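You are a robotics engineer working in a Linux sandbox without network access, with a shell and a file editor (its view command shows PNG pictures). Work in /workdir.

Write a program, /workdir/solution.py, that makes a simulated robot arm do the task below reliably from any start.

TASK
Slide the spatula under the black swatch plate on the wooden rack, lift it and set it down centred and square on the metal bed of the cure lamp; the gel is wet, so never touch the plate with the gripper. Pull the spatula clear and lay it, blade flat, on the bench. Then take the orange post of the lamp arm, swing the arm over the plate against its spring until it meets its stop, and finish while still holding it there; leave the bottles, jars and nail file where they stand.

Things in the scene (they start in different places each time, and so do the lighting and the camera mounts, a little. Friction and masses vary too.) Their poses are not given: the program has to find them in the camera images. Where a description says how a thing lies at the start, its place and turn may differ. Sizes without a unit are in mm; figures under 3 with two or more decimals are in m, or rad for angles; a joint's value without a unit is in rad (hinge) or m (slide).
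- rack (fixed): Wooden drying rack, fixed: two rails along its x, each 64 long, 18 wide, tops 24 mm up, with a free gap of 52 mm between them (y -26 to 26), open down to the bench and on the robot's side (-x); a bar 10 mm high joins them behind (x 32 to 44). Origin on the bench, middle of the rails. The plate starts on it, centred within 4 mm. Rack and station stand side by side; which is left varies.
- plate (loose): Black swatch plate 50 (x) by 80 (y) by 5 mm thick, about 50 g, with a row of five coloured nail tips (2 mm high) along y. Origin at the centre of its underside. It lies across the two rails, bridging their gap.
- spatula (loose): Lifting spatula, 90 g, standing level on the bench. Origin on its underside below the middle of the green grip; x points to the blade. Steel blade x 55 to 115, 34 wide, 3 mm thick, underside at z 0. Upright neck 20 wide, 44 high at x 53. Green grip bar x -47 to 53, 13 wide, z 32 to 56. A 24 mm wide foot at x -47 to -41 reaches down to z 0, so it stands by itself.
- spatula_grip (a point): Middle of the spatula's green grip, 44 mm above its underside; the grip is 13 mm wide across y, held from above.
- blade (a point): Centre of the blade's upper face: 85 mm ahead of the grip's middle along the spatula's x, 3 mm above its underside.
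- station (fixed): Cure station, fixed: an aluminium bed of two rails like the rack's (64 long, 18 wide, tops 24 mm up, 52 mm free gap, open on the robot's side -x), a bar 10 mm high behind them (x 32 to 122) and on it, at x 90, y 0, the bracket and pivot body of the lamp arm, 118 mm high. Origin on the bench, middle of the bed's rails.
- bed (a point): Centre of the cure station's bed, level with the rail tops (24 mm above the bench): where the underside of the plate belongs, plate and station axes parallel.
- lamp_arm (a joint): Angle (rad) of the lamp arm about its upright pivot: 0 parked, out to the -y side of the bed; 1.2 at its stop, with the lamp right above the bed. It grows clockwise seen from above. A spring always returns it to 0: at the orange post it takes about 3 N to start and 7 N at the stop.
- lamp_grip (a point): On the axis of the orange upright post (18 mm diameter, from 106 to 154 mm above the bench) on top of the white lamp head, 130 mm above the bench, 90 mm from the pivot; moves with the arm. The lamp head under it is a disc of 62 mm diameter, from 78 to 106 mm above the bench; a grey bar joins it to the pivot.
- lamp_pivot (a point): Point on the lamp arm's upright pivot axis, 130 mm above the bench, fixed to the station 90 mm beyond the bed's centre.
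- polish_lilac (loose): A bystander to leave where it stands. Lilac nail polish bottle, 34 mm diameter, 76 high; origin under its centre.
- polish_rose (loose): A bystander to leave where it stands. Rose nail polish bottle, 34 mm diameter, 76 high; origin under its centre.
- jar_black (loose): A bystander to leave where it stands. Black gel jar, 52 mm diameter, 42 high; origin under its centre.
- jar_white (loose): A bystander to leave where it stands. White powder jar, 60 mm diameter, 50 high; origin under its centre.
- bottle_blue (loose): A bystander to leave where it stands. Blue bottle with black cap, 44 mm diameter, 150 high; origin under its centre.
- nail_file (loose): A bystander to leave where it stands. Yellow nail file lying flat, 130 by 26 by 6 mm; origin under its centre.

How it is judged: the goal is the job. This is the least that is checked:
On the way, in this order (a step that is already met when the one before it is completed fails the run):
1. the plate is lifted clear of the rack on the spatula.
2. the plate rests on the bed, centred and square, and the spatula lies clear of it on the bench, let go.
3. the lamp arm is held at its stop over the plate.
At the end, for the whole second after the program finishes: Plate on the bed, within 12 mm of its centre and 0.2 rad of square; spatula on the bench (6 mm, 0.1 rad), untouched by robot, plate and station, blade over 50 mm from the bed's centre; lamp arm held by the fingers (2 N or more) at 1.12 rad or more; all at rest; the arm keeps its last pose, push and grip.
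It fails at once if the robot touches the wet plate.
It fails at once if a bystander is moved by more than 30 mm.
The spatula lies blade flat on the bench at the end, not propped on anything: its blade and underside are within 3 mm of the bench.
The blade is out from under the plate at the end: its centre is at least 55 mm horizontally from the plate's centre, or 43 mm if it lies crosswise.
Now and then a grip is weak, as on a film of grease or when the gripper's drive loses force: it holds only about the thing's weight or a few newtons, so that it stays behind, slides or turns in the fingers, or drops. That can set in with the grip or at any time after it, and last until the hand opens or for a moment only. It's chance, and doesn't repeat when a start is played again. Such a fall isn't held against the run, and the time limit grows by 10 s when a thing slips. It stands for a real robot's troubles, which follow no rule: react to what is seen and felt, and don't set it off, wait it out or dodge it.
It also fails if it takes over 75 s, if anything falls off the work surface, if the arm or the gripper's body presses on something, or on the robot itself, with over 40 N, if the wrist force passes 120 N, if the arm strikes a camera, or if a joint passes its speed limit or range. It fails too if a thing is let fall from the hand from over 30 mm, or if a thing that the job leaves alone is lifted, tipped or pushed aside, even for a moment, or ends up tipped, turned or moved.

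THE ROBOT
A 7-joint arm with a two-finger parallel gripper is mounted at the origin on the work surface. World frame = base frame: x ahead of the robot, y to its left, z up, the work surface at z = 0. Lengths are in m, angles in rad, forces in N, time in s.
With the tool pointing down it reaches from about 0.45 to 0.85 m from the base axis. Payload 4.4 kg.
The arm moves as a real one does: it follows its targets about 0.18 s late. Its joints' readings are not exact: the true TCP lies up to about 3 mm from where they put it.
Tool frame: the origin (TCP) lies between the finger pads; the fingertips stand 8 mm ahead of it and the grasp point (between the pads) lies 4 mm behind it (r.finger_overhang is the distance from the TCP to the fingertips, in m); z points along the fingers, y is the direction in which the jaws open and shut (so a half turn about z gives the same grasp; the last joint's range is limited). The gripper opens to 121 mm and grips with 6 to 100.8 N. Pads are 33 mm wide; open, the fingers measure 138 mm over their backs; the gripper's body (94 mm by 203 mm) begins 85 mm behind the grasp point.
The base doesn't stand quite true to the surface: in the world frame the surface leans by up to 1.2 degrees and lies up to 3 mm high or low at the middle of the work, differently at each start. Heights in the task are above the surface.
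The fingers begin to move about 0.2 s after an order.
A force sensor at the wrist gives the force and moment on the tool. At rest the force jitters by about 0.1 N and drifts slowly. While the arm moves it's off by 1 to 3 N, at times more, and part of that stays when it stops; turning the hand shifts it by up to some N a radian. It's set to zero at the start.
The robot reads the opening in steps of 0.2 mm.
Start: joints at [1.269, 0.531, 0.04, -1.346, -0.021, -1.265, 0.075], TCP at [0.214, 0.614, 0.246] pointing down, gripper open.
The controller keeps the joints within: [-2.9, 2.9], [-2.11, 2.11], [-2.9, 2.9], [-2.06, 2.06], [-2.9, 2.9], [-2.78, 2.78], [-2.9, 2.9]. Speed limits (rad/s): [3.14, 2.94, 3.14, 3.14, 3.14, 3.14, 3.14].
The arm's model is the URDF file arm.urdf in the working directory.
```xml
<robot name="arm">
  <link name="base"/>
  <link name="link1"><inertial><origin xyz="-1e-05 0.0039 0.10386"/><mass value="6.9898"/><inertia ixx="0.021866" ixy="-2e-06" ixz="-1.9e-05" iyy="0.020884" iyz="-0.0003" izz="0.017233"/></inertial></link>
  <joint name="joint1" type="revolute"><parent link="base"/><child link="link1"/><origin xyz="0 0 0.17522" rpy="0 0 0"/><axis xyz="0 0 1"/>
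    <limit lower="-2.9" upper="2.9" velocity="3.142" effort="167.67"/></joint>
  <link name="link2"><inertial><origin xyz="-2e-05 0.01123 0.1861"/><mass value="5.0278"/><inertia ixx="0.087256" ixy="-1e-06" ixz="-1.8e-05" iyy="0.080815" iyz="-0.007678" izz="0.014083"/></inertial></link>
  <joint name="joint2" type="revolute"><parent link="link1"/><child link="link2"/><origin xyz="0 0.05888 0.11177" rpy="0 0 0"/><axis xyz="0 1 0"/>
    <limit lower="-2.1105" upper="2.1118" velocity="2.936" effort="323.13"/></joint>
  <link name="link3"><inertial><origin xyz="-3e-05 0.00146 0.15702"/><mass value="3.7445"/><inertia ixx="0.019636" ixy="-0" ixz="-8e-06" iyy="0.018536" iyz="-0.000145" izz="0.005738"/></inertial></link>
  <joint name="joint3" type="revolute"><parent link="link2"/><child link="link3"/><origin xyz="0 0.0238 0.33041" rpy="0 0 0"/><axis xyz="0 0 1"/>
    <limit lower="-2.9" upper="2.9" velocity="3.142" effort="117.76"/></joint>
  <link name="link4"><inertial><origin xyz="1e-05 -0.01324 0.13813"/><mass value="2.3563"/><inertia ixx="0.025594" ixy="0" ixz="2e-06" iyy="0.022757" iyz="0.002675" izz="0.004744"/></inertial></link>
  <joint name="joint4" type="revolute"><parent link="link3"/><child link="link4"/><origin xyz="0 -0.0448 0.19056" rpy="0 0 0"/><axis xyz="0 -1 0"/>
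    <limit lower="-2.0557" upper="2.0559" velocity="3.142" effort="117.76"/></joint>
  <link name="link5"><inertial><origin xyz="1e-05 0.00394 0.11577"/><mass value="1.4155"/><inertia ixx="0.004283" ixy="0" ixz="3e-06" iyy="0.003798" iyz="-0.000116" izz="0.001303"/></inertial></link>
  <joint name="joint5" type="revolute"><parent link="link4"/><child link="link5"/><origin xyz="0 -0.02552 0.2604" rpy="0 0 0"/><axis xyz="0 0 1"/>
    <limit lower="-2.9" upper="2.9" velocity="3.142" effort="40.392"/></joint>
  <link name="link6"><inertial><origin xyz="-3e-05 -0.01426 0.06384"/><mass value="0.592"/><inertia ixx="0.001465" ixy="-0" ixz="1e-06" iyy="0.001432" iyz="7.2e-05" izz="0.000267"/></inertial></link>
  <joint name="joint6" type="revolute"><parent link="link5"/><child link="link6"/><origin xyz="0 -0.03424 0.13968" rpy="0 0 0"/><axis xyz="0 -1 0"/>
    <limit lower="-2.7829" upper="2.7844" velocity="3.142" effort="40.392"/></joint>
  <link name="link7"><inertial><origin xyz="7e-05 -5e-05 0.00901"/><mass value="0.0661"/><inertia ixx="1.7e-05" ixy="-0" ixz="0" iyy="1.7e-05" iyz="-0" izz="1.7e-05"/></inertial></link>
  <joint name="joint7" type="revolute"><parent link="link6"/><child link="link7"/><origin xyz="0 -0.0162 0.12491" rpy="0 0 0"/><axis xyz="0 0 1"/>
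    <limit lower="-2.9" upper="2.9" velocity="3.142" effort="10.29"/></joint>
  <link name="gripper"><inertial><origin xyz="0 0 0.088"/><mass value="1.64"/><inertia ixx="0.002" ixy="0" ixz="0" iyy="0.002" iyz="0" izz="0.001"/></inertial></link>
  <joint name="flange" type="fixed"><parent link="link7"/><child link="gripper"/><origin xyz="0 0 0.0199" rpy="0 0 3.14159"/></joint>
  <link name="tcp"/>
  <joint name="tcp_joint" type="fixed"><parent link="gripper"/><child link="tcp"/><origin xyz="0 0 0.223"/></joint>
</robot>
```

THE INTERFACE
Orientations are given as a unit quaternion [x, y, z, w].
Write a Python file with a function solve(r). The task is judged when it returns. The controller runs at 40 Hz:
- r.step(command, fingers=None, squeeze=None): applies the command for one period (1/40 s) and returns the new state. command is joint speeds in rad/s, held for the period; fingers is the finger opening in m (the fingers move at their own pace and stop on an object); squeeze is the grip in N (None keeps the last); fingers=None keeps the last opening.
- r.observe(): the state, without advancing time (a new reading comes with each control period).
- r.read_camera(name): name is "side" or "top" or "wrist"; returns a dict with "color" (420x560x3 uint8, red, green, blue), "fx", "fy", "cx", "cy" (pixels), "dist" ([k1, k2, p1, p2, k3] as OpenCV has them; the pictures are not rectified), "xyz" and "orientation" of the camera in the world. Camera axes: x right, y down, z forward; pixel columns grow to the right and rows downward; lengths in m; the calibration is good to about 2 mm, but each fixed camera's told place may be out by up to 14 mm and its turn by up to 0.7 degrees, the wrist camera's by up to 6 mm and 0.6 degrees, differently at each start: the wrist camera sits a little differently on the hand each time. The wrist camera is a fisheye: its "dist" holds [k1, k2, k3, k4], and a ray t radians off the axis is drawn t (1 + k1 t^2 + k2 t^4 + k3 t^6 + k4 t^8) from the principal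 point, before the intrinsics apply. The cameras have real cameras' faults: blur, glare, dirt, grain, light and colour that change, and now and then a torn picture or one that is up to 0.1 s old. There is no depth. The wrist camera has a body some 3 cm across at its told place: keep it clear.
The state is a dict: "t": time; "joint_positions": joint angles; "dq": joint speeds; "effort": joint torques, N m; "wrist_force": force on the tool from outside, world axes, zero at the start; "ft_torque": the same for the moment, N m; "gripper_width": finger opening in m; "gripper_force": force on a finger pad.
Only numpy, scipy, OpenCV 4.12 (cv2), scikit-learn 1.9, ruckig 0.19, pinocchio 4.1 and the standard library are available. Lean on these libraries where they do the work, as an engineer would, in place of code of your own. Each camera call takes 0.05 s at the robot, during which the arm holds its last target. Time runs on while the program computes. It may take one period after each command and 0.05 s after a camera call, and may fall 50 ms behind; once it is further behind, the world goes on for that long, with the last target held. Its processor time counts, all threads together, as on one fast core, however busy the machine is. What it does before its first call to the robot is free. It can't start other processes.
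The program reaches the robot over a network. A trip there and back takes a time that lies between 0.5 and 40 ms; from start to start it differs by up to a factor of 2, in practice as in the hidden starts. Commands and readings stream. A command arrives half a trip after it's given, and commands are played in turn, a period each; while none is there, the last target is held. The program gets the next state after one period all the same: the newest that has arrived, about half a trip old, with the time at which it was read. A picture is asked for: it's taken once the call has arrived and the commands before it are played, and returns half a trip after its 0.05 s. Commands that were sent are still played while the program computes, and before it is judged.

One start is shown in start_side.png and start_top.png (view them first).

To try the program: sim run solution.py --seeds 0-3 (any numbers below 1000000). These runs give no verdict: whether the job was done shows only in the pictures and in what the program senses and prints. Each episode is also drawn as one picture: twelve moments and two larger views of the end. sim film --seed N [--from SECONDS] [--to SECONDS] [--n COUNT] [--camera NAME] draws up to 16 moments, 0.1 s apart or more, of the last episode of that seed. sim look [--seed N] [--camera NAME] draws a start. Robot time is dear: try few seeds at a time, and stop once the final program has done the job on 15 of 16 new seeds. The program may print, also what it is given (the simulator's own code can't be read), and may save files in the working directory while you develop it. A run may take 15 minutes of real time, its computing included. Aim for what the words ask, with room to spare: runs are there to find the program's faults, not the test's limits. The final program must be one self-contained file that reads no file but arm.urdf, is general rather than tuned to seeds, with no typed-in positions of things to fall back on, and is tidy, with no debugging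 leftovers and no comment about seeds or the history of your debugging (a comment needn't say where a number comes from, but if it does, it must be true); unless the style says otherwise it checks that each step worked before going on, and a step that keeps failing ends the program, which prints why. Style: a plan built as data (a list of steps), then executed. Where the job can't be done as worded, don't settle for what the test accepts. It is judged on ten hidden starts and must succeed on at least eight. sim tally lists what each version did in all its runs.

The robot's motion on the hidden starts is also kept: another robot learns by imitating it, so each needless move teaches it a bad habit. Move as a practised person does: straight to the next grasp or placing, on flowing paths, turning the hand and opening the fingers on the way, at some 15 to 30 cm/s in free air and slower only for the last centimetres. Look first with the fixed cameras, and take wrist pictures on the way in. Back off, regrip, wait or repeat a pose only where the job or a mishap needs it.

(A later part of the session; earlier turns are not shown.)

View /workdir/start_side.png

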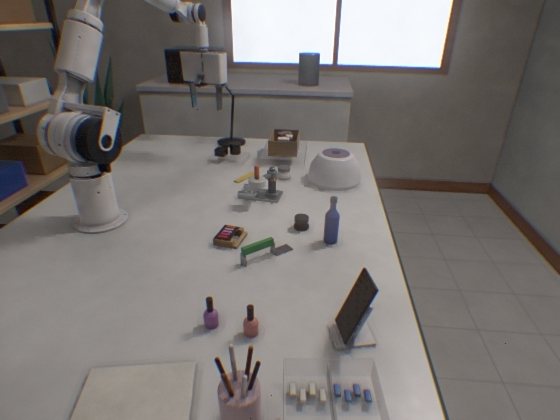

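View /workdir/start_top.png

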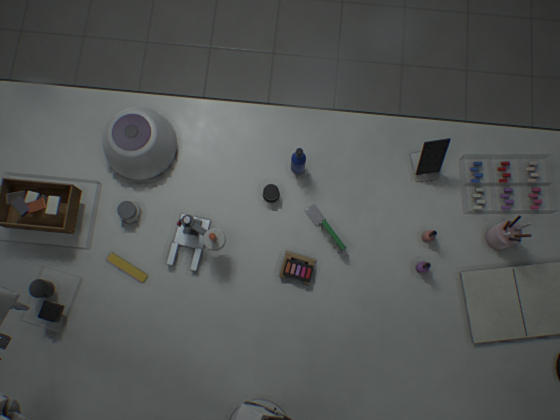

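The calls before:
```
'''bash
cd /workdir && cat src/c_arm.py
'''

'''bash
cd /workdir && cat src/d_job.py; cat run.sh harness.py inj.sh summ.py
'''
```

```text
# ------------------------------------------------------------------ moving
# A posture is x, y, z, yaw, pitch and roll of the downward hand, and the elbow's swivel (joint 3).
# Leaning the hand and swivelling the elbow let the arm work closer to its base.

MODEL = pin.buildModelFromUrdf("arm.urdf")
DATA = MODEL.createData()
TCP = MODEL.getFrameId("tcp")
JOINT_RANGE = np.array([2.9, 2.11, 2.9, 2.055, 2.9, 2.78, 2.9])
SOLVED = [0, 1, 3, 4, 5, 6]
DOWN = pose(roll=np.pi)
LAG = 0.18

FREE, CARRY, CLOSE_IN = 0.28, 0.2, 0.1    # cruising speeds
Stroke = namedtuple("Stroke", "start duration ramp change")
Via = namedtuple("Via", "posture speed lead")       # lead: s by which it overlaps the stroke before


def hand_pose(q):
    pin.forwardKinematics(MODEL, DATA, q)
    return pin.updateFramePlacement(MODEL, DATA, TCP).copy()


def hand_at(posture):
    return pose(*posture[:6]) * DOWN


def posture_of(hand, swivel, near_yaw=0.0):
    u = np.r_[coords(hand * DOWN), swivel]
    u[3] = near_yaw + wrap(u[3] - near_yaw)
    return u


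def moved(posture, x=0.0, y=0.0, z=0.0):
    return posture + [x, y, z, 0, 0, 0, 0]


def backed(posture, distance):
    """Drawn back along the fingers."""
    return moved(posture, *-distance * hand_at(posture).rotation[:, 2])


def joints_for(posture, q=None):
    """Inverse kinematics by Newton's method, from q or an elbow-up guess; None if there is no solution."""
    goal, swivel = hand_at(posture), posture[6]
    if q is None:
        wrist = goal.act(np.array([0, 0, -0.37]))
        bearing = np.arctan2(wrist[1], wrist[0])
        q = [bearing + 0.07 - 0.7 * swivel, 0.6, 0, -1.8, -0.85 * swivel, -1.0, bearing - posture[3] + 0.7 * swivel]
    q = np.array(q)
    q[2] = swivel
    for _ in range(12):
        error = pin.log6(hand_pose(q).actInv(goal)).vector
        if error @ error < 1e-9:
            return q
        step = np.linalg.solve(pin.computeFrameJacobian(MODEL, DATA, q, TCP)[:, SOLVED], error)
        q[SOLVED] += step / max(1.0, np.abs(step).max() / 0.6)
    return None


def in_range(q, margin):
    return q is not None and (np.abs(q) < JOINT_RANGE - margin).all()


def schedule(posture, route, now=0.0, busy_until=0.0):
    """Time the strokes of a route; each speeds up and slows down softly."""
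    strokes = []
    for via in route:
        change = via.posture - posture
        turning = np.hypot(np.linalg.norm(change[3:6]) / 1.3, change[6] / 0.7)
        cruise = max(np.linalg.norm(change[:3]) / via.speed, turning)
        ramp = np.clip(np.sqrt(0.45 * cruise), 0.2, 0.45)
        now = max(now, busy_until - via.lead)
        strokes.append(Stroke(now, max(cruise, ramp) + ramp, ramp, change))
        posture, busy_until = via.posture, max(busy_until, now + strokes[-1].duration)
    return strokes


def progress(stroke, t):
    def covered(t):                        # by a speed that rises from 0 to 1 over the ramp
        rising = np.clip(t, 0, stroke.ramp)
        return (rising - stroke.ramp / np.pi * np.sin(np.pi * rising / stroke.ramp)) / 2 + np.maximum(t - stroke.ramp, 0)
    level = stroke.duration - stroke.ramp
    return (covered(t - stroke.start) - covered(t - stroke.start - level)) / level


def end_of(strokes):
    return max(s.start + s.duration for s in strokes)


class Arm:
    """Plays a sum of strokes, so that one move flows into the next and can be corrected on the way."""

    def __init__(self, robot):
        self.robot = robot
        self.state = robot.observe()
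        self.q = np.array(self.state["joint_positions"])
        self.goal = posture_of(hand_pose(self.q), self.q[2])
        self.strokes, self.clock, self.end = [], 0.0, 0.0
        self.fingers = self.squeeze = None
        self.watch = lambda: None
        self.recent = deque([self.state], 4)

    def hand(self):
        return hand_pose(self.state["joint_positions"])

    def velocity(self):
        """The hand's twist over the last tenth of a second."""
        speeds = np.mean([state["dq"] for state in self.recent], 0)
        return pin.computeFrameJacobian(MODEL, DATA, self.state["joint_positions"], TCP) @ speeds

    def target(self, t):
        return self.goal - sum((s.change * (1 - progress(s, t)) for s in self.strokes), np.zeros(7))

    def follow(self, *route):
        """Queue a route; returns the times at which its strokes end."""
        strokes = schedule(self.goal, route, self.clock, self.end)
        self.strokes += strokes
        self.goal, self.end = route[-1].posture, max(self.end, end_of(strokes))
        return [s.start + s.duration for s in strokes]

    def correct(self, posture):
        """Shift the goal of the moves under way."""
        self.follow(Via(posture, CLOSE_IN, np.inf))

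    def halt(self, where_it_is=False):
        """Drop the moves under way and brake, or take back what the arm has not yet followed."""
        here = self.target(self.clock)
        speed = (here - self.target(self.clock - DT)) / DT
        if where_it_is:
            rest = posture_of(self.hand(), self.state["joint_positions"][2], here[3])
            self.strokes = [Stroke(self.clock, 0.07, 0.035, rest - here)]
        else:
            rest = here + speed * 0.125
            self.strokes = [Stroke(self.clock - 0.25, 0.5, 0.25, speed * 0.25)]
        self.goal, self.end = rest, end_of(self.strokes)

    def command(self, posture):
        q = joints_for(posture, self.q)
        if not in_range(q, 0.005):
            raise StepFailed("the arm cannot reach there")
        speeds = (q - self.q) / DT
        speeds /= max(1.0, np.abs(speeds).max() / 2.4)
        self.q = self.q + speeds * DT
        self.state = self.robot.step(speeds, fingers=self.fingers, squeeze=self.squeeze)
        self.recent.append(self.state)
        self.watch()

    def run(self, until=None, stop=lambda: False):
        """Play up to a time (by default, to the end of the moves). True if stop() ended it."""
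        until = self.end if until is None else until
        while self.clock < until - DT / 2:
            self.clock += DT
            self.strokes = [s for s in self.strokes if s.start + s.duration > self.clock - DT]
            self.command(self.target(self.clock))
            if stop():
                return True
        return False


# ------------------------------------------------------------------ planning

Grip = namedtuple("Grip", "along lean")   # where on the spatula's grip, and the hand's lean towards the blade
GRIPS = [Grip(along * MM, np.radians(lean)) for along in (20, 10, -5, -20, -32) for lean in range(-30, 31, 5)]
SWIVELS = (0.0, -0.2, -0.4, -0.6, -0.8, -1.0, -1.15)
PINCH = pose(z=4 * MM)                    # the TCP, from the point between the pads
SPATULA_OPENING = 0.040
HOVER = 0.05
ENTRY_GAP = 154 * MM                      # of the spatula's origin from the plate's centre, blade clear of it
SLIDE_HEIGHT, CARRY_HEIGHT = 9 * MM, 38 * MM


def awkwardness(grip):
    """Best is a grip near the blade, where the load is, with the hand leaning 20 degrees."""
    return abs(grip.lean - np.radians(20)) + 6 * abs(grip.along - 0.02)


def hand_on_spatula(grip):
    return pose(x=grip.along, z=45 * MM, pitch=grip.lean) * DOWN * PINCH


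def hand_boxes(opening):
    """Body, camera and fingers in the tool frame."""
    inner = opening / MM / 2
    return MM * np.array([[[-47, -102, -230], [47, 102, -89]], [[55, -20, -225], [95, 20, -185]],
                          [[-17, inner, -89], [17, inner + 11, 8]], [[-17, -inner - 11, -89], [17, -inner, 8]]])


def gaps(postures, bodies, cloud):
    """For each posture, the least distance from the boxes that move with the hand to a cloud of points."""
    hands = np.array([hand_at(u).homogeneous for u in postures])
    least = np.full(len(hands), np.inf)
    for place, boxes in bodies:
        inverse = np.linalg.inv(hands @ place.homogeneous).astype(np.float32)
        local = inverse[:, :3, :3] @ cloud.T.astype(np.float32) + inverse[:, :3, 3:]
        for low, high in boxes.astype(np.float32)[..., None]:
            outside = np.maximum(np.maximum(low - local, local - high), 0)
            least = np.minimum(least, np.sqrt((outside ** 2).sum(1).min(1)))
    return least


class Planner:
    def __init__(self, scene):
        self.scene = scene

    def settle(self, hands, margin=0.06, near_yaw=0.0, swivels=SWIVELS):
        """The posture for the first of some hand poses, with the least swivel that reaches them all."""
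        for swivel in swivels:
            if all(in_range(joints_for(posture_of(hand, swivel, near_yaw)), margin) for hand in hands):
                return posture_of(hands[0], swivel, near_yaw)
        return None

    def carried(self, in_hand, plate=False):
        """The bodies that move with a hand that holds the spatula."""
        bodies = [(pose(), hand_boxes(0.013)), (in_hand, SHAPES["spatula"].boxes)]
        if plate:
            bodies.append((in_hand * self.scene.between("spatula", "plate"), SHAPES["plate"].boxes[:1]))
        return bodies

    def shortfall(self, start, route, bodies, cloud, margin):
        """By how much a route misses the wanted clearance; infinite if the arm cannot follow it."""
        strokes = schedule(start, route)
        times = np.linspace(0, end_of(strokes), int(end_of(strokes) / 0.09) + 2)
        path = start + sum(np.outer(progress(s, times), s.change) for s in strokes)
        gap = gaps(path, bodies, cloud)
        wanted = np.full(len(path), margin)
        for end in (0, -1):                # where it starts or ends closer than that, it may stay as close
            away = np.linalg.norm(path[:, :2] - path[end, :2], axis=1)
            wanted = np.minimum(wanted, max(0.8 * gap[end], 0.002) + 0.3 * np.maximum(away - 0.02, 0))
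        missed = max(0.0, (wanted - gap).max())
        if missed < margin / 2 and gap.min() > 0:
            q = None
            for u in path[::2]:
                q = joints_for(u, q)
                if not in_range(q, 0.025):
                    return np.inf
            return missed
        return np.inf

    def route(self, start, goal, bodies, cloud, heights, speed=FREE, margin=0.015, along_fingers=False):
        """The lowest, roundest route found that goes up, across and down; None if there is none."""
        def candidates():
            sidesteps = [None] + [(0.045 * np.cos(a), 0.045 * np.sin(a)) for a in start[3] + np.arange(4, 12) * np.pi / 4]
            for sidestep in sidesteps:
                first = [Via(moved(start, *sidestep, 0.008), CLOSE_IN, 0.0)] if sidestep else []
                origin = first[0].posture if first else start
                if first and gaps([moved(origin, z=z) for z in np.arange(0, 0.1, 0.02)], bodies, cloud).min() < 0.01:
                    continue
                for height in heights:
                    up = moved(origin, z=height - origin[2])
                    rise = max(0.0, height - goal[2])
                    over = backed(goal, rise / np.cos(goal[4])) if along_fingers else moved(goal, z=rise)
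                    for lead, bow, elbow in ((0.45, 0, 0), (0.2, 0, 0), (0.2, -0.06, 0), (0.2, 0.06, 0), (0.2, 0, -0.5)):
                        route = first + ([Via(up, speed, 0.2)] if height > origin[2] + 0.003 else [])
                        if bow or elbow:
                            middle = ((route[-1].posture if route else start) + over) / 2
                            route.append(Via(middle + [bow, 0, 0, 0, 0, 0, elbow], speed, lead))
                        route.append(Via(over, speed, 0.45 if bow or elbow else lead))
                        yield route + ([Via(goal, speed * 0.6, lead)] if rise > 0.003 else [])

        best, least = None, np.inf
        for route in itertools.islice(candidates(), 90):
            missed = self.shortfall(start, route, bodies, cloud, margin)
            if missed < least:
                best, least = route, missed
            if least == 0:
                break
        return best

    def spatula_route(self, start, goal, in_hand, plate=False):
        floor = (self.scene.world("bench") * pose(*start[:2])).translation[2] + in_hand.inverse().translation[2]
        heights = floor + np.array([CARRY_HEIGHT, 0.06, 0.09, 0.135, 0.175])
        cloud = self.scene.obstacles("spatula", "plate") if plate else self.scene.obstacles("spatula")
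        return self.route(start, goal, self.carried(in_hand, plate), cloud, heights, CARRY if plate else FREE, 0.012)

    def under_plate(self):
        """The spatula's pose on the bench with its blade under the plate and between the rails."""
        x, y, _, yaw, _, _ = coords(self.scene.local["plate"])
        askew = np.clip(yaw - np.clip(yaw, -0.06, 0.06), -0.07, 0.07)
        middle = pose(min(x, 0.003), np.clip(y, -0.003, 0.003), yaw=askew)
        return self.scene.world(self.scene.parent["plate"]) * middle * pose(x=-BLADE_REACH)

    def before_plate(self, height):
        return self.under_plate() * pose(x=BLADE_REACH - ENTRY_GAP, z=height)

    def before_bed(self):
        return self.scene.world("station") * pose(x=-ENTRY_GAP)

    def swivel_for_job(self, grip):
        """The swivel that the work at rack and bed takes with this grip; infinite if it cannot be done."""
        hand, station = hand_on_spatula(grip), self.scene.world("station")
        on_bed = [posture_of(station * pose(x=-BLADE_REACH, z=z) * hand, 0) for z in (SLIDE_HEIGHT, CARRY_HEIGHT)]
        if gaps(on_bed, [(pose(), hand_boxes(0.013)[:2])], self.scene.obstacles("spatula")).min() < 0.012:
            return np.inf
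        ends = [self.before_bed()] + ([] if self.scene.parent["plate"] == "spatula" else [self.before_plate(0)])
        posture = self.settle([end * hand for end in ends], 0.08, swivels=SWIVELS[:-1])
        return np.inf if posture is None else abs(posture[6])

    def take(self, spatula, grip, cloud, margin=0.012):
        """The posture in which the open hand stands clear around the spatula's grip, or None."""
        hand = spatula * hand_on_spatula(grip)
        u = posture_of(hand, 0)
        if gaps([u, backed(u, HOVER)], [(pose(), hand_boxes(SPATULA_OPENING))], cloud).min() < margin:
            return None
        hands = [hand, hand * pose(z=-0.17), pose(z=CARRY_HEIGHT) * hand]
        yaws = (u[3], u[3] - 2 * np.pi * np.sign(u[3]))[:1 + (abs(u[3]) > 2)]
        for swivel, yaw in itertools.product(sorted(SWIVELS + (0.2, 0.4), key=abs), yaws):
            posture = self.settle(hands, 0.08, yaw, (swivel,))
            if posture is not None:
                return posture
        return None

    def grasp(self):
        """A grip and its posture. If no grip does for both the pick-up and the job, also a spot
        (as a posture) where the spatula can be stood to change grips."""
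        scene = self.scene
        loaded = scene.parent["plate"] == "spatula"
        spatula, cloud = scene.world("spatula"), scene.obstacles("spatula")
        swivel_for_job = functools.cache(self.swivel_for_job)
        leaning = sorted((grip for grip in GRIPS if grip.lean >= 0), key=awkwardness)
        for margin in (0.012, 0.006):
            best, least = None, np.inf
            for grip in leaning:
                if awkwardness(grip) >= least:
                    break
                posture = self.take(spatula, grip, cloud, margin)
                cost = np.inf if posture is None else awkwardness(grip) + 0.35 * (abs(posture[6]) + swivel_for_job(grip))
                if cost < least and (loaded or self.blade_in_gap() or self.way_in(posture, hand_on_spatula(grip).inverse())):
                    best, least = (grip, posture, None), cost
            if best:
                return best
            working = min(leaning[:12], key=lambda g: awkwardness(g) + 0.35 * swivel_for_job(g))
            upright = sorted(GRIPS, key=lambda g: abs(g.lean) + 4 * abs(g.along))
            options = ((grip, self.take(spatula, grip, cloud, margin)) for grip in upright)
            for grip, posture in itertools.islice((o for o in options if o[1] is not None), 4):
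                spot = self.regrip_spot(posture, grip, working, cloud, loaded)
                if spot is not None:
                    return grip, posture, spot
        raise StepFailed("there is no room to grip the spatula")

    def way_in(self, start, in_hand):
        """A route that brings the blade down in front of the plate."""
        goal = self.settle([self.before_plate(z) * in_hand.inverse() for z in (SLIDE_HEIGHT, CARRY_HEIGHT)])
        return None if goal is None else self.spatula_route(start, goal, in_hand)

    def blade_in_gap(self, support=None):
        """Is the blade between the rails (by default those that bear the plate), or lined up
        so that it can come down between them?"""
        support = support or self.scene.parent["plate"]
        x, y, z, yaw, _, _ = coords(self.scene.between(support, "spatula"))
        above_plate = self.scene.parent["plate"] == support and z > RAIL_TOP and x > 0.004 - ENTRY_GAP
        return -0.165 < x < -0.075 and abs(y + BLADE_REACH * yaw) < 0.011 and abs(yaw) < 0.25 and not above_plate

    def spatula_gap(self, *without):
        """The distance from the spatula to the nearest other thing."""
        standing = posture_of(self.scene.world("spatula") * DOWN, 0)
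        return gaps([standing], [(DOWN, SHAPES["spatula"].boxes)], self.scene.obstacles("spatula", *without))[0]

    def at_rails(self):
        return self.blade_in_gap("rack") or self.blade_in_gap("station")

    def landing(self, start):
        """The nearest posture, at the present height, below which the held spatula can stand."""
        scene = self.scene
        if self.at_rails():
            return start
        loaded = scene.in_hand("plate")
        bodies = self.carried(scene.local["spatula"], loaded)
        cloud = scene.obstacles("spatula", *["plate"] * loaded)
        height = scene.between("bench", "spatula").translation[2]
        for radius in np.arange(0, 0.2, 0.02):
            for angle in np.arange(0, 2 * np.pi, np.pi / 4) if radius else (0,):
                above = moved(start, -radius * np.cos(angle), radius * np.sin(angle))
                down = [moved(above, z=-z) for z in np.linspace(0, height, 5)]
                if gaps(down, bodies, cloud).min() > 0.01 and in_range(joints_for(down[-1]), 0.03):
                    return above
        return start

    def regrip_spot(self, start, grip, working, cloud, loaded):
        """A free spot on the way to the rack where the spatula can be held with either grip."""
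        bench, in_hand = self.scene.world("bench"), hand_on_spatula(grip).inverse()
        here, there = (coords(bench.actInv(T)) for T in (self.scene.world("spatula"), self.before_plate(0)))
        spots = np.array(list(itertools.product(np.arange(0.38, 0.6, 0.03), here[1] + np.arange(-0.15, 0.16, 0.03),
                                                there[3] + np.array([0, -0.6, 0.6, -1.2, 1.2]))))
        detour = sum(np.linalg.norm(spots[:, :2] - end[:2], axis=1) + 0.15 * np.abs(wrap(spots[:, 2] - end[3]))
                     for end in (here, there))
        routed = 0
        for x, y, yaw in spots[np.argsort(detour)]:
            place = bench * pose(x, y, yaw=yaw)
            posture = self.settle([place * in_hand.inverse()], 0.08, swivels=SWIVELS[:4])
            if posture is None or gaps([posture], self.carried(in_hand, loaded), cloud)[0] < 0.025:
                continue
            if self.take(place, working, cloud, 0.02) is not None:
                if self.spatula_route(start, posture, in_hand, loaded):
                    return posture
                routed += 1
                if routed == 2:
                    break
        return None
```

```text
# ------------------------------------------------------------------ the job

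Hold = namedtuple("Hold", "name width opening squeeze hover")
SPATULA = Hold("spatula", 0.013, SPATULA_OPENING, 70.0, HOVER)
POST = Hold("station", 0.018, 0.050, 30.0, 0.045)
HAND_ON_POST = pose(*POST_MIDDLE) * pose(z=2 * MM) * DOWN * PINCH
BUMP = 15.0                               # N on the wrist that no move in the open should meet
PRESS = 60.0                              # the same while contact is meant
AT_STOP = 12.0                            # N against the swing: well above what the spring gives
TRIES = 4


class Job:
    def __init__(self, robot):
        self.robot = robot
        self.arm, self.scene = Arm(robot), Scene()
        self.planner = Planner(self.scene)
        self.arm.watch = self.watch
        self.held = None                  # the Hold that the fingers should have
        self.force_limit = BUMP
        self.mount = None                 # the wrist camera's told pose on the hand
        self.regrip_spot = None
        self.way_back = None              # a posture to return to if the present move bumps
        self.surveyed = self.plate_in_doubt = False

    # -------- senses

    def watch(self):
        """Runs after every control period."""
        state = self.arm.state
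        if np.linalg.norm(state["wrist_force"]) > self.force_limit:
            self.arm.halt(where_it_is=True)
            raise Bumped("the hand met something")
        if self.held and not self.firm(self.held):
            self.arm.halt()
            raise Slipped("the grip gave way")

    def firm(self, hold):
        state = self.arm.state
        return state["gripper_force"] > 0.6 * hold.squeeze and abs(state["gripper_width"] - hold.width) < 0.002

    def picture(self, camera):
        shot = self.robot.read_camera(camera)
        self.arm.state = self.robot.observe()
        view = View(camera, shot, self.arm.state["gripper_width"])
        if camera == "wrist":
            self.mount = self.mount or self.arm.hand().actInv(view.told)
            self.scene.adopt(view, self.mount, self.arm.velocity())
        return view

    def still_in_hand(self):
        """A wrist picture that shows the spatula held as it was taken; None if two in a row do not."""
        for _ in range(2):
            view = self.picture("wrist")
            if self.scene.slip(view) < 1:
                return view
            self.arm.run(self.arm.clock + 2 * DT)
        return None

    def look(self, at=0.0):
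        """Take a wrist picture at some time along the moves; returns the names of the things seen."""
        self.arm.run(at)
        view = self.still_in_hand() if self.scene.in_hand("spatula") else self.picture("wrist")
        if view is None:
            self.arm.halt()
            raise Slipped("the spatula moved in the hand")
        return {name for name in ("plate", "rack", "station", "spatula") if self.scene.measure(view, name)}

    def must_see(self, name, at):
        """Look, from a time on, until a thing is seen."""
        for _ in range(4):
            if name in self.look(at):
                return
            at = self.arm.clock + 0.2
        raise StepFailed(f"the {name} is not where it should be")

    def note_hand(self, hand):
        self.scene.put("hand", None, hand, spread(0.5, 0.5, 0.05, 0.05))

    # -------- what the steps are made of

    def posture(self, hand, swivel=None):
        """A hand pose as a posture that carries on from the moves under way."""
        return posture_of(hand, self.arm.goal[6] if swivel is None else swivel, self.arm.goal[3])

    def holding(self, spatula, swivel=None):
        """The posture that brings the held spatula to a pose."""
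        return self.posture(spatula * self.scene.local["spatula"].inverse(), swivel)

    def travel(self, route, lead=0.0):
        if not route:
            raise StepFailed("there is no clear way")
        ends = self.arm.follow(route[0]._replace(lead=lead), *route[1:])
        self.arm.run(self.arm.clock + 0.3)             # out of any contact that was meant
        self.force_limit = BUMP
        return ends

    def home_in(self, aim, name, at, large=0.005):
        """Look at a time and correct the moves; after a large correction, look again."""
        for _ in range(3):
            self.must_see(name, at)
            error = np.linalg.norm((aim() - self.arm.goal)[:3])
            self.arm.correct(aim())
            if error < large:
                return
            at = self.arm.end - 0.1

    def reach_and_close(self, hold, hand, posture):
        """Bring the open hand along its fingers down around a thing, by sight, and close it."""
        arm, scene = self.arm, self.scene
        name, _, opening, _, hover = hold
        arm.fingers = opening
        bodies, cloud = [(pose(), hand_boxes(opening))], scene.obstacles()

        def aim():
            return backed(self.posture(hand()), hover)

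        above = backed(posture, hover)
        unsure = 3 * np.sqrt(np.trace(scene.covariance(name)[:2, :2]))
        heights = above[2] + np.arange(0.07 if unsure > 0.012 else 0.0, 0.16, 0.03)
        route = self.planner.route(arm.goal, above, bodies, cloud, heights, FREE, max(0.012, unsure), True)
        ends = self.travel(route)
        if unsure > 0.012:
            self.look(min(ends[-2] + 0.05, ends[-1] - 0.4) if route[-1].speed < FREE else ends[-1] - 0.4)
            arm.correct(aim())
        self.home_in(aim, name, ends[-1] - 0.22, 0.007)
        if hold is POST and self.spatula_in_use():
            raise StepFailed("the plate or the spatula does not lie as it was left")
        arm.follow(Via(self.posture(hand()), CLOSE_IN, 0.5))
        self.close(hold)

    def close(self, hold):
        arm = self.arm
        arm.run(arm.end - 0.1)
        arm.fingers, arm.squeeze, self.force_limit = 0.0, hold.squeeze, PRESS
        arm.run(max(arm.end, arm.clock) + 1.0, lambda: self.firm(hold))
        if not self.firm(hold):
            raise StepFailed("the fingers did not close firmly on it")
        self.held = hold

    def open(self, opening):
        self.held, self.arm.fingers = None, opening
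        self.arm.run(self.arm.clock + 1.0, lambda: self.arm.state["gripper_width"] > 0.024)

    def lower_until_felt(self, posture, speed, lead=0.0):
        """True if the bench pushed back before the posture was reached."""
        arm = self.arm
        arm.follow(Via(posture, speed, lead))
        free = arm.state["wrist_force"][2]
        felt = arm.run(arm.end + LAG, lambda: arm.state["wrist_force"][2] > free + 3)
        if felt:
            arm.halt(where_it_is=True)
            arm.follow(Via(moved(arm.goal, z=0.0005), speed, np.inf))
        return felt

    def standing(self, height):
        """The posture that holds the spatula level, at a height above the bench, below where the moves end."""
        bench = self.scene.world("bench")
        x, y, _, yaw, _, _ = coords(bench.actInv(hand_at(self.arm.goal) * self.scene.local["spatula"]))
        return self.holding(bench * pose(x, y, height, yaw))

    def stand_spatula(self, lead):
        """Lower the spatula from where the moves end until the bench bears it, and let go."""
        self.arm.follow(Via(self.standing(0.003), CLOSE_IN, lead))
        self.arm.run(self.arm.end - 0.25)
        self.force_limit = PRESS
        if not self.lower_until_felt(self.standing(-0.009), 0.008, 0.3):
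            raise Slipped("the bench was not felt")
        self.let_go()

    def let_go(self):
        self.note_hand(self.arm.hand())
        self.scene.attach("spatula", "bench", spread(1, 0.2, 1, 0.1), z=0, pitch=0, roll=0)
        self.open(SPATULA_OPENING)

    # -------- what is known

    def plate_placed(self):
        x, y, _, yaw, _, _ = coords(self.scene.local["plate"])
        return self.scene.parent["plate"] == "station" and np.hypot(x, y) < 0.008 and abs(yaw) < 0.12

    def plate_to_fetch(self):
        return self.scene.parent["plate"] != "spatula" and not self.plate_placed()

    def plate_to_place(self):
        return self.scene.parent["plate"] == "spatula"

    def spatula_in_use(self):
        """Until the plate is placed and the spatula stands on the bench, clear of it and of the station."""
        scene = self.scene
        if not self.plate_placed() or scene.parent["spatula"] == "hand":
            return True
        blade = scene.between("plate", "spatula").act(np.array([0.085, 0, 0]))
        return np.hypot(*blade[:2]) < 0.058 or self.planner.spatula_gap() < 0.002

    # -------- steps

    def survey(self):
        self.scene = self.planner.scene = Scene()
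        self.arm.fingers = SPATULA_OPENING
        self.arm.run(self.arm.clock + DT)
        self.picture("wrist")
        self.scene.survey(self.picture("top"), self.picture("side"))
        self.surveyed = True

    def take_spatula(self):
        arm, scene = self.arm, self.scene
        grip, posture, self.regrip_spot = self.planner.grasp()

        def hand():
            return scene.world("spatula") * hand_on_spatula(grip)

        beside = [(pose(), hand_boxes(SPATULA_OPENING))]
        around = np.linalg.norm((posture - arm.goal)[:3]) < 0.06 and abs(posture[3] - arm.goal[3]) < 0.1
        if around and self.planner.shortfall(arm.goal, [Via(posture, CLOSE_IN, 0)], beside, scene.obstacles(), 0.006) == 0:
            self.must_see("spatula", arm.follow(Via(posture, CLOSE_IN, 0.0))[0] - 0.15)
            arm.correct(self.posture(hand()))
            self.close(SPATULA)
        else:
            self.reach_and_close(SPATULA, hand, posture)
        # The pads centre and square the spatula; the rest of its pose in the hand is as it stood.
        self.note_hand(arm.hand())
        scene.attach("spatula", "hand", spread(0.3, 0.3, 0.15, 0.15), y=0, yaw=0, roll=np.pi)
        scene.measure(self.picture("wrist"), "spatula")         # what later pictures of it are held against

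    def change_grip(self):
        self.travel(self.planner.spatula_route(self.arm.goal, moved(self.regrip_spot, z=0.004),
                                               self.scene.local["spatula"], self.plate_to_place()))
        self.look(self.arm.end - 0.3)
        self.stand_spatula(0.2)
        self.take_spatula()
        if self.regrip_spot is not None:
            raise StepFailed("the spatula still cannot be gripped for the job")

    def slide_under(self):
        arm, planner = self.arm, self.planner

        def aim():
            return self.holding(planner.before_plate(SLIDE_HEIGHT))

        if planner.blade_in_gap():
            ahead = planner.under_plate().actInv(self.scene.world("spatula")).translation[0]
            arm.follow(Via(self.holding(planner.under_plate() * pose(x=ahead, z=SLIDE_HEIGHT)), CLOSE_IN, 0.0))
            self.must_see("plate", arm.end - 0.1)
            self.force_limit = BUMP
        else:
            ends = self.travel(planner.way_in(arm.goal, self.scene.local["spatula"]))
            self.look(arm.clock + 0.55)
            if ends[-1] > arm.clock + 0.9:
                self.look(min(ends[-2], ends[-1] - 0.45))
                arm.correct(aim())
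            self.home_in(aim, "plate", ends[-1] - 0.1)
        self.way_back = aim()
        arm.follow(Via(self.holding(planner.under_plate() * pose(z=SLIDE_HEIGHT)), CLOSE_IN, 0.4))
        arm.run(arm.end - 0.3)
        self.way_back = None

    def lift_plate(self):
        arm, scene = self.arm, self.scene
        under = self.planner.under_plate()
        self.note_hand(hand_at(self.holding(under * pose(z=RAIL_TOP - BLADE_TOP))))
        scene.attach("plate", "spatula", spread(1, 0.2, 1, 0.2), z=BLADE_TOP, pitch=0, roll=0)
        arm.follow(Via(self.holding(under * pose(z=CARRY_HEIGHT)), 0.06, 0.3))
        self.must_see("plate", arm.end - 0.15)

    def over_bed(self, height):
        """The spatula's pose that centres and squares the plate, as far as the gap leaves the blade room."""
        x, y, _, yaw, _, _ = coords(self.scene.local["plate"])
        middle = pose(y=-np.clip(y, -0.0035, 0.0035), z=height, yaw=-np.clip(yaw, -0.07, 0.07))
        return self.scene.world("station") * middle * pose(x=-max(x, 0.085))

    def carry_plate(self):
        arm, planner, in_hand = self.arm, self.planner, self.scene.local["spatula"]

        def aim():
            return self.holding(self.over_bed(CARRY_HEIGHT))

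        goal = planner.settle([T * in_hand.inverse() for T in (self.over_bed(CARRY_HEIGHT), planner.before_bed())])
        ends = self.travel(goal is not None and planner.spatula_route(arm.goal, goal, in_hand, plate=True), 0.15)
        self.scene.loosen("plate", spread(0.5, 0, 0.5, 0))
        self.look(ends[-1] - 0.8)
        self.home_in(aim, "station", ends[-1] + 0.1, 0.004)

    def set_plate_down(self):
        arm = self.arm
        self.way_back, parting = arm.goal, self.holding(self.over_bed(RAIL_TOP - BLADE_TOP))
        arm.follow(Via(self.holding(self.over_bed(SLIDE_HEIGHT)), 0.05, 0.35))
        arm.run(arm.end - 0.15)
        self.way_back = None
        self.note_hand(hand_at(parting))
        self.scene.attach("plate", "station", spread(1.5, 0.2, 1.5, 0.2), z=RAIL_TOP, pitch=0, roll=0)

    def lay_spatula_down(self):
        arm, planner = self.arm, self.planner
        clear = self.holding(planner.before_bed() * pose(z=SLIDE_HEIGHT))
        self.note_hand(hand_at(arm.goal))
        if planner.blade_in_gap():
            arm.follow(Via(clear, 1.2 * CLOSE_IN, 0.15))
        else:
            self.travel(planner.spatula_route(arm.goal, clear, self.scene.local["spatula"]))
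        self.must_see("plate", arm.end - 0.1)
        self.stand_spatula(0.2)
        if self.spatula_in_use():
            raise StepFailed("the plate is not centred, or the spatula is not clear of it")

    def take_post(self):
        def hand():
            # A little to the side it swings to, so that closing does not press it against its rest.
            return self.scene.world("station") * lamp_at(0) * pose(y=0.002) * HAND_ON_POST

        posture = self.planner.settle([hand(), hand() * pose(z=-HOVER)])
        if posture is None:
            raise StepFailed("the post is out of reach")
        self.reach_and_close(POST, hand, posture)

    def lamp_angle(self, hand):
        """The angle of the lamp arm, if this hand holds the post."""
        x, y, _ = (self.scene.world("station") * PIVOT).actInv(hand).translation
        return LAMP_STOP - np.arctan2(-y, -x)

    def swing_lamp(self):
        """Lead the post round the pivot, yielding along the arm, until the stop pushes back."""
        arm, station = self.arm, self.scene.world("station")
        arm.run()
        start = self.lamp_angle(hand_at(arm.goal))
        grip = (station * lamp_at(start)).actInv(hand_at(arm.goal))
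        at_stop = self.planner.settle([station * lamp_at(LAMP_STOP + 0.16) * grip])
        if at_stop is None:
            raise StepFailed("the stop is out of reach")
        swivel, give = arm.goal[6], np.zeros(3)

        def lead_to(angle):
            """One period; returns the moment against the swing, as a force at the post."""
            lamp = station * lamp_at(angle)
            force = lamp.rotation.T @ arm.state["wrist_force"]
            give[:] += DT * np.array([0.0005, 0, 0.0001]) * (force - np.clip(force, -2, 2))
            share = np.clip((angle - start) / max(LAMP_STOP - start, 0.3), 0, 1)
            arm.goal = self.posture(lamp * pose(*give) * grip, swivel + share * (at_stop[6] - swivel))
            arm.command(arm.goal)
            return arm.state["ft_torque"][2] / LAMP_RADIUS - force[1]

        # A quick sweep that runs out into a creep for the last few mm.
        angle, creep, left = start, 0.09, LAMP_STOP - 0.02 - start
        if left > 0.06:
            sweep = Stroke(0.0, 0.9 + 0.6 * left, 0.45, left - creep * 0.45)
            for t in np.arange(DT, sweep.duration, DT):
                angle = start + sweep.change * progress(sweep, t) + creep * max(0.0, t + 0.45 - sweep.duration)
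                lead_to(angle)
        while lead_to(angle) < AT_STOP or self.lamp_angle(arm.hand()) < LAMP_STOP - 0.06:
            angle += creep * DT
            if angle > LAMP_STOP + 0.16:
                raise StepFailed("the stop was not felt")
        if np.mean([lead_to(angle) for _ in range(20)][-5:]) < AT_STOP - 2:
            raise StepFailed("the lamp arm is not held at its stop")

    # -------- mishaps

    def backs_off(self, mishap):
        """After a bump at the rails, go back a little. True if the spatula is still held as it was taken."""
        arm, way_back, self.way_back = self.arm, self.way_back, None
        if way_back is None or not isinstance(mishap, Bumped):
            return False
        self.force_limit = PRESS
        arm.follow(Via(way_back, CLOSE_IN, 0.0))
        for name in ("rack", "station", "plate"):
            self.scene.loosen(name, spread(4, 0, 2, 0))
        arm.run()
        return self.still_in_hand() is not None

    def recover(self):
        """Put down whatever is left in the hand and find out how things lie now."""
        arm, scene = self.arm, self.scene
        held, self.held, self.regrip_spot, self.force_limit = self.held, None, None, PRESS
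        if not self.surveyed:
            return
        arm.run(max(arm.end, arm.clock + 0.2))
        empty = arm.state["gripper_width"] < 0.009
        if held is POST and not empty:
            self.open(POST.width + 0.01)
            self.close(POST)
        elif scene.in_hand("spatula"):
            if not empty:
                self.put_down_slipping()
                empty = arm.state["gripper_width"] < 0.009
            self.let_go()
            self.find_again(near=not empty)
        else:
            self.open(max(arm.fingers, SPATULA_OPENING))
            arm.follow(Via(backed(arm.goal, HOVER), CARRY, 0.0))
            if self.plate_in_doubt or self.spatula_in_use():
                self.find_again(near=True)
            else:
                arm.run(arm.end + 0.3)

    def put_down_slipping(self):
        """The blade may be hanging low: lower it until felt, then ease the grip so that it settles flat."""
        arm = self.arm
        self.note_hand(hand_at(arm.goal))
        arm.follow(Via(self.planner.landing(arm.goal), CLOSE_IN, 0.0))
        arm.run(arm.end - 0.1)
        if self.lower_until_felt(self.standing(0.004), 0.05, 0.1):
            arm.squeeze = 6.0
            arm.run(arm.clock + 0.3)
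            arm.follow(Via(self.standing(0.001), 0.03, 0.0))
            if arm.run(arm.end + LAG, lambda: np.linalg.norm(arm.state["wrist_force"]) > BUMP):
                arm.halt(where_it_is=True)
        else:
            self.lower_until_felt(self.standing(-0.003), 0.008)

    def find_again(self, near):
        """Find the spatula, and the plate if it was near: from here, else from higher and higher up."""
        arm, scene = self.arm, self.scene
        expected = scene.local["spatula"]
        self.plate_in_doubt |= self.plate_to_place() or self.planner.at_rails()
        for height in ((0.0,) if near else ()) + (0.16, 0.26, 0.3):
            if height:
                self.travel([Via(self.lookout(scene.world("bench") * expected, height), CARRY, 0.0)])
            arm.run(max(arm.end + 0.1, arm.clock + 0.1))
            view = self.picture("wrist")
            scene.find_spatula(view, expected=[expected])
            if self.planner.spatula_gap("plate") < 0.003:           # it may be leaning on something
                scene.loosen("spatula", spread(2, 3, 2, 4))
            if scene.measure(view, "spatula", 0.4) and (not self.plate_in_doubt or scene.find_plate(view)):
                self.plate_in_doubt = False
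                return
        raise StepFailed("the spatula or the plate is not lying where it can be taken up")

    def lookout(self, spatula, height):
        """A posture from which the wrist camera sees a place, and which is reached by going mainly up."""
        here = self.arm.goal
        x, y, z = spatula.translation
        share = 0.0 if height < 0.2 else 1.0
        return here + [share * (x - here[0]), share * (y - here[1]), max(0.0, z + height - here[2]), 0, 0, 0, 0]


# Each step is done if its condition holds, and raises StepFailed unless it has worked. After a
# mishap the list is gone through again: the conditions skip whatever is done already.
Step = namedtuple("Step", "name act needed")
PLAN = [
    Step("find everything", Job.survey, lambda job: not job.surveyed),
    Step("take the spatula", Job.take_spatula, lambda job: not job.held and job.spatula_in_use()),
    Step("change the grip", Job.change_grip, lambda job: job.regrip_spot is not None),
    Step("slide the blade under the plate", Job.slide_under, Job.plate_to_fetch),
    Step("lift the plate", Job.lift_plate, Job.plate_to_fetch),
    Step("carry it to the bed", Job.carry_plate, Job.plate_to_place),
    Step("set it down", Job.set_plate_down, Job.plate_to_place),
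    Step("lay the spatula down", Job.lay_spatula_down, Job.spatula_in_use),
    Step("take the post", Job.take_post, lambda job: job.held is not POST),
    Step("swing the lamp to its stop", Job.swing_lamp, lambda job: job.held is POST),
]


def solve(r):
    job, failures, mishap = Job(r), [], None
    while True:
        try:
            if mishap and not job.backs_off(mishap):
                job.recover()
            for step in PLAN:
                if step.needed(job):
                    step.act(job)
            print(f"{job.arm.state['t']:.1f} s: done")
            return
        except StepFailed as why:
            print(f"{job.arm.state['t']:.1f} s: could not {step.name}: {why}")
            failures.append(step.name)
            mishap = why
            if failures.count(step.name) == TRIES:
                print(f"giving up: failed {TRIES} times to {step.name}")
                return
#!/bin/bash
# run.sh SEEDS [extra harness]
cd /workdir; cat src/[a-d]_*.py > solution.py; cat solution.py harness.py $2 > dev.py
sim run dev.py --seeds $1 > log.txt
python - <<'P'
import re,os
t=open('log.txt').read()
for s,f in re.findall(r'seed (\d+): (?:(?!seed \d+: ).)*?(data/run_\d+.pkl)',t,re.S):
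    if os.path.exists(f): os.rename(f,'data/r%s.pkl'%s)
print('\n'.join(l for l in t.splitlines() if 'data/run_' not in l and 'printed:' not in l).replace('(forces smoothed over 0.04 s; joint_speed as a share of its limit)',''))
P

# ---- development harness
import pickle as _pk, time as _time, os as _os
exec(open('/workdir/dbg.py').read())
class _M: pass
_M.SHAPES=SHAPES; _M.apply=staticmethod(apply)
np.set_printoptions(precision=1,suppress=True,linewidth=220)
_L=[];_S=[];_fits=[];_V=[]
import copy as _copy
def _log(j,*a): _L.append('%5.2f '%j.arm.state['t']+' '.join(map(str,a)))
_rf=Scene.refine
def _refine(self,v,n,S):
    f=_rf(self,v,n,S); _fits.append('%s %.2f/%.0f'%(n[:3],f.support,f.surprise) if f else ''); return f
Scene.refine=_refine
_sl=Scene.slip
def _slip(self,v):
    x=_sl(self,v); _fits.append('SLIP[%.2f](%.1f,%.1f)'%(x,*getattr(self,'last_slip',(0,0)))); return x
Scene.slip=_slip
_pic=Job.picture
def _picture(self,cam):
    rob=self.robot
    if _V: _V[-1][3]=_V[-1][3] or (dict(self.scene.local),dict(self.scene.parent))
    class R:
        observe=staticmethod(rob.observe)
        def read_camera(s,n): self._shot=rob.read_camera(n); return self._shot
    self.robot=R(); v=_pic(self,cam); self.robot=rob
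    _V.append([cam,self._shot,self.arm.state,None]); return v
Job.picture=_picture
_lk=Job.look
def _c(T): return coords(T)*[1e3,1e3,1e3,57.3,57.3,57.3]
def _look(self,at=0.0):
    _fits.clear(); sc=self.scene
    try: return _lk(self,at)
    finally:
        _V[-1][3]=_V[-1][3] or (dict(sc.local),dict(sc.parent))
        _log(self,'look#%d v%.2f'%(len(_V)-1,np.linalg.norm(self.arm.velocity()[:3])),*[f for f in _fits if f],'| plate',sc.parent['plate'][:3],_c(sc.local['plate'])[[0,1,3]],'bench',_c(sc.world('bench')*pose(.55))[[2,4,5]],'cam',pin.log6(self.mount.actInv(sc.local['wrist'])).vector[:3]*1e3)
Job.look=_look
_co=Arm.correct
def _correct(self,p): _L.append('        correct %s'%((p-self.goal)[:6]*[1e3,1e3,1e3,57,57,57])); _co(self,p)
Arm.correct=_correct
_cm=Arm.command
def _command(self,p):
    try: _cm(self,p)
    finally: _S.append((self.q.copy(),self.state))
Arm.command=_command
def _wrap(name,f):
    def g(j,*a,**k):
        _log(j,'==',name,'F',j.arm.state['wrist_force'],'w %.1f'%(j.arm.state['gripper_width']*1e3),'goal',j.arm.goal*[1e3,1e3,1e3,57.3,57.3,57.3,10]); _J[:]=[j]; return f(j,*a,**k)
    return g
_J=[]
PLAN[:]=[s._replace(act=_wrap(s.name,s.act)) for s in PLAN]
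Job.recover=_wrap('recover',Job.recover)
_op=Job.open
def _open(self,o):
    if self.scene.parent['spatula']=='bench' and hasattr(self,'_ih'): _log(self,'open: F',self.arm.state['wrist_force'],'spatula by hand',_c(self.scene.world('bench').actInv(self.arm.hand()*self._ih)))
    _op(self,o)
Job.open=_open
_ss=Job.stand_spatula
def _stand(self,*a,**k): self._ih=self.scene.local['spatula']; _ss(self,*a,**k)
Job.stand_spatula=_stand
_solve=solve
def solve(r):
    name='data/run_%d.pkl'%(_time.time()*1e6); print(name)
    try: _solve(r)
    finally:
        j=_J[0]; _log(j,'end F',j.arm.state['wrist_force'],j.arm.state['gripper_force'],j.arm.state['gripper_width'])
        _pk.dump(dict(L=_L,S=_S,V=_V,by=[(s is JAR,T) for s,T in j.scene.bystanders]),open(name,'wb'))

_fa=Job.find_again
def _find(self,*a,**k):
    _fits.clear()
    try: _fa(self,*a,**k)
    finally: _log(self,'find_again',*[f for f in _fits if f],'| spatula',_c(self.scene.local['spatula']),self.scene.parent['plate'],_c(self.scene.local['plate']))
Job.find_again=_find
inj () 
{ 
    ( cat inject.py;
    echo "FAULT=$2" ) > inj_tmp.py;
    echo "### $2";
    ./run.sh $1 inj_tmp.py | grep -v "^1 run"
}
import pickle,sys,re,numpy as np
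for s in sys.argv[1:]:
    d=pickle.load(open('data/r%s.pkl'%s,'rb')); L=d['L']
    looks=[l for l in L if 'look#' in l]
    sl=[np.linalg.norm(np.array(x.split(),float)) for l in looks for x in re.findall(r'SLIP\[([^\]]*)\]',l)]
    print(s,'looks',len(looks),'maxslip %.2f'%max(sl+[0]),'None',sum(l.count('SLIPNone') for l in looks),re.search(r'\| plate (.*?) bench',looks[-1]).group(1),'touch z',[l.split('[')[-1].split()[2] for l in L if 'by hand' in l],L[-1][:60])
```

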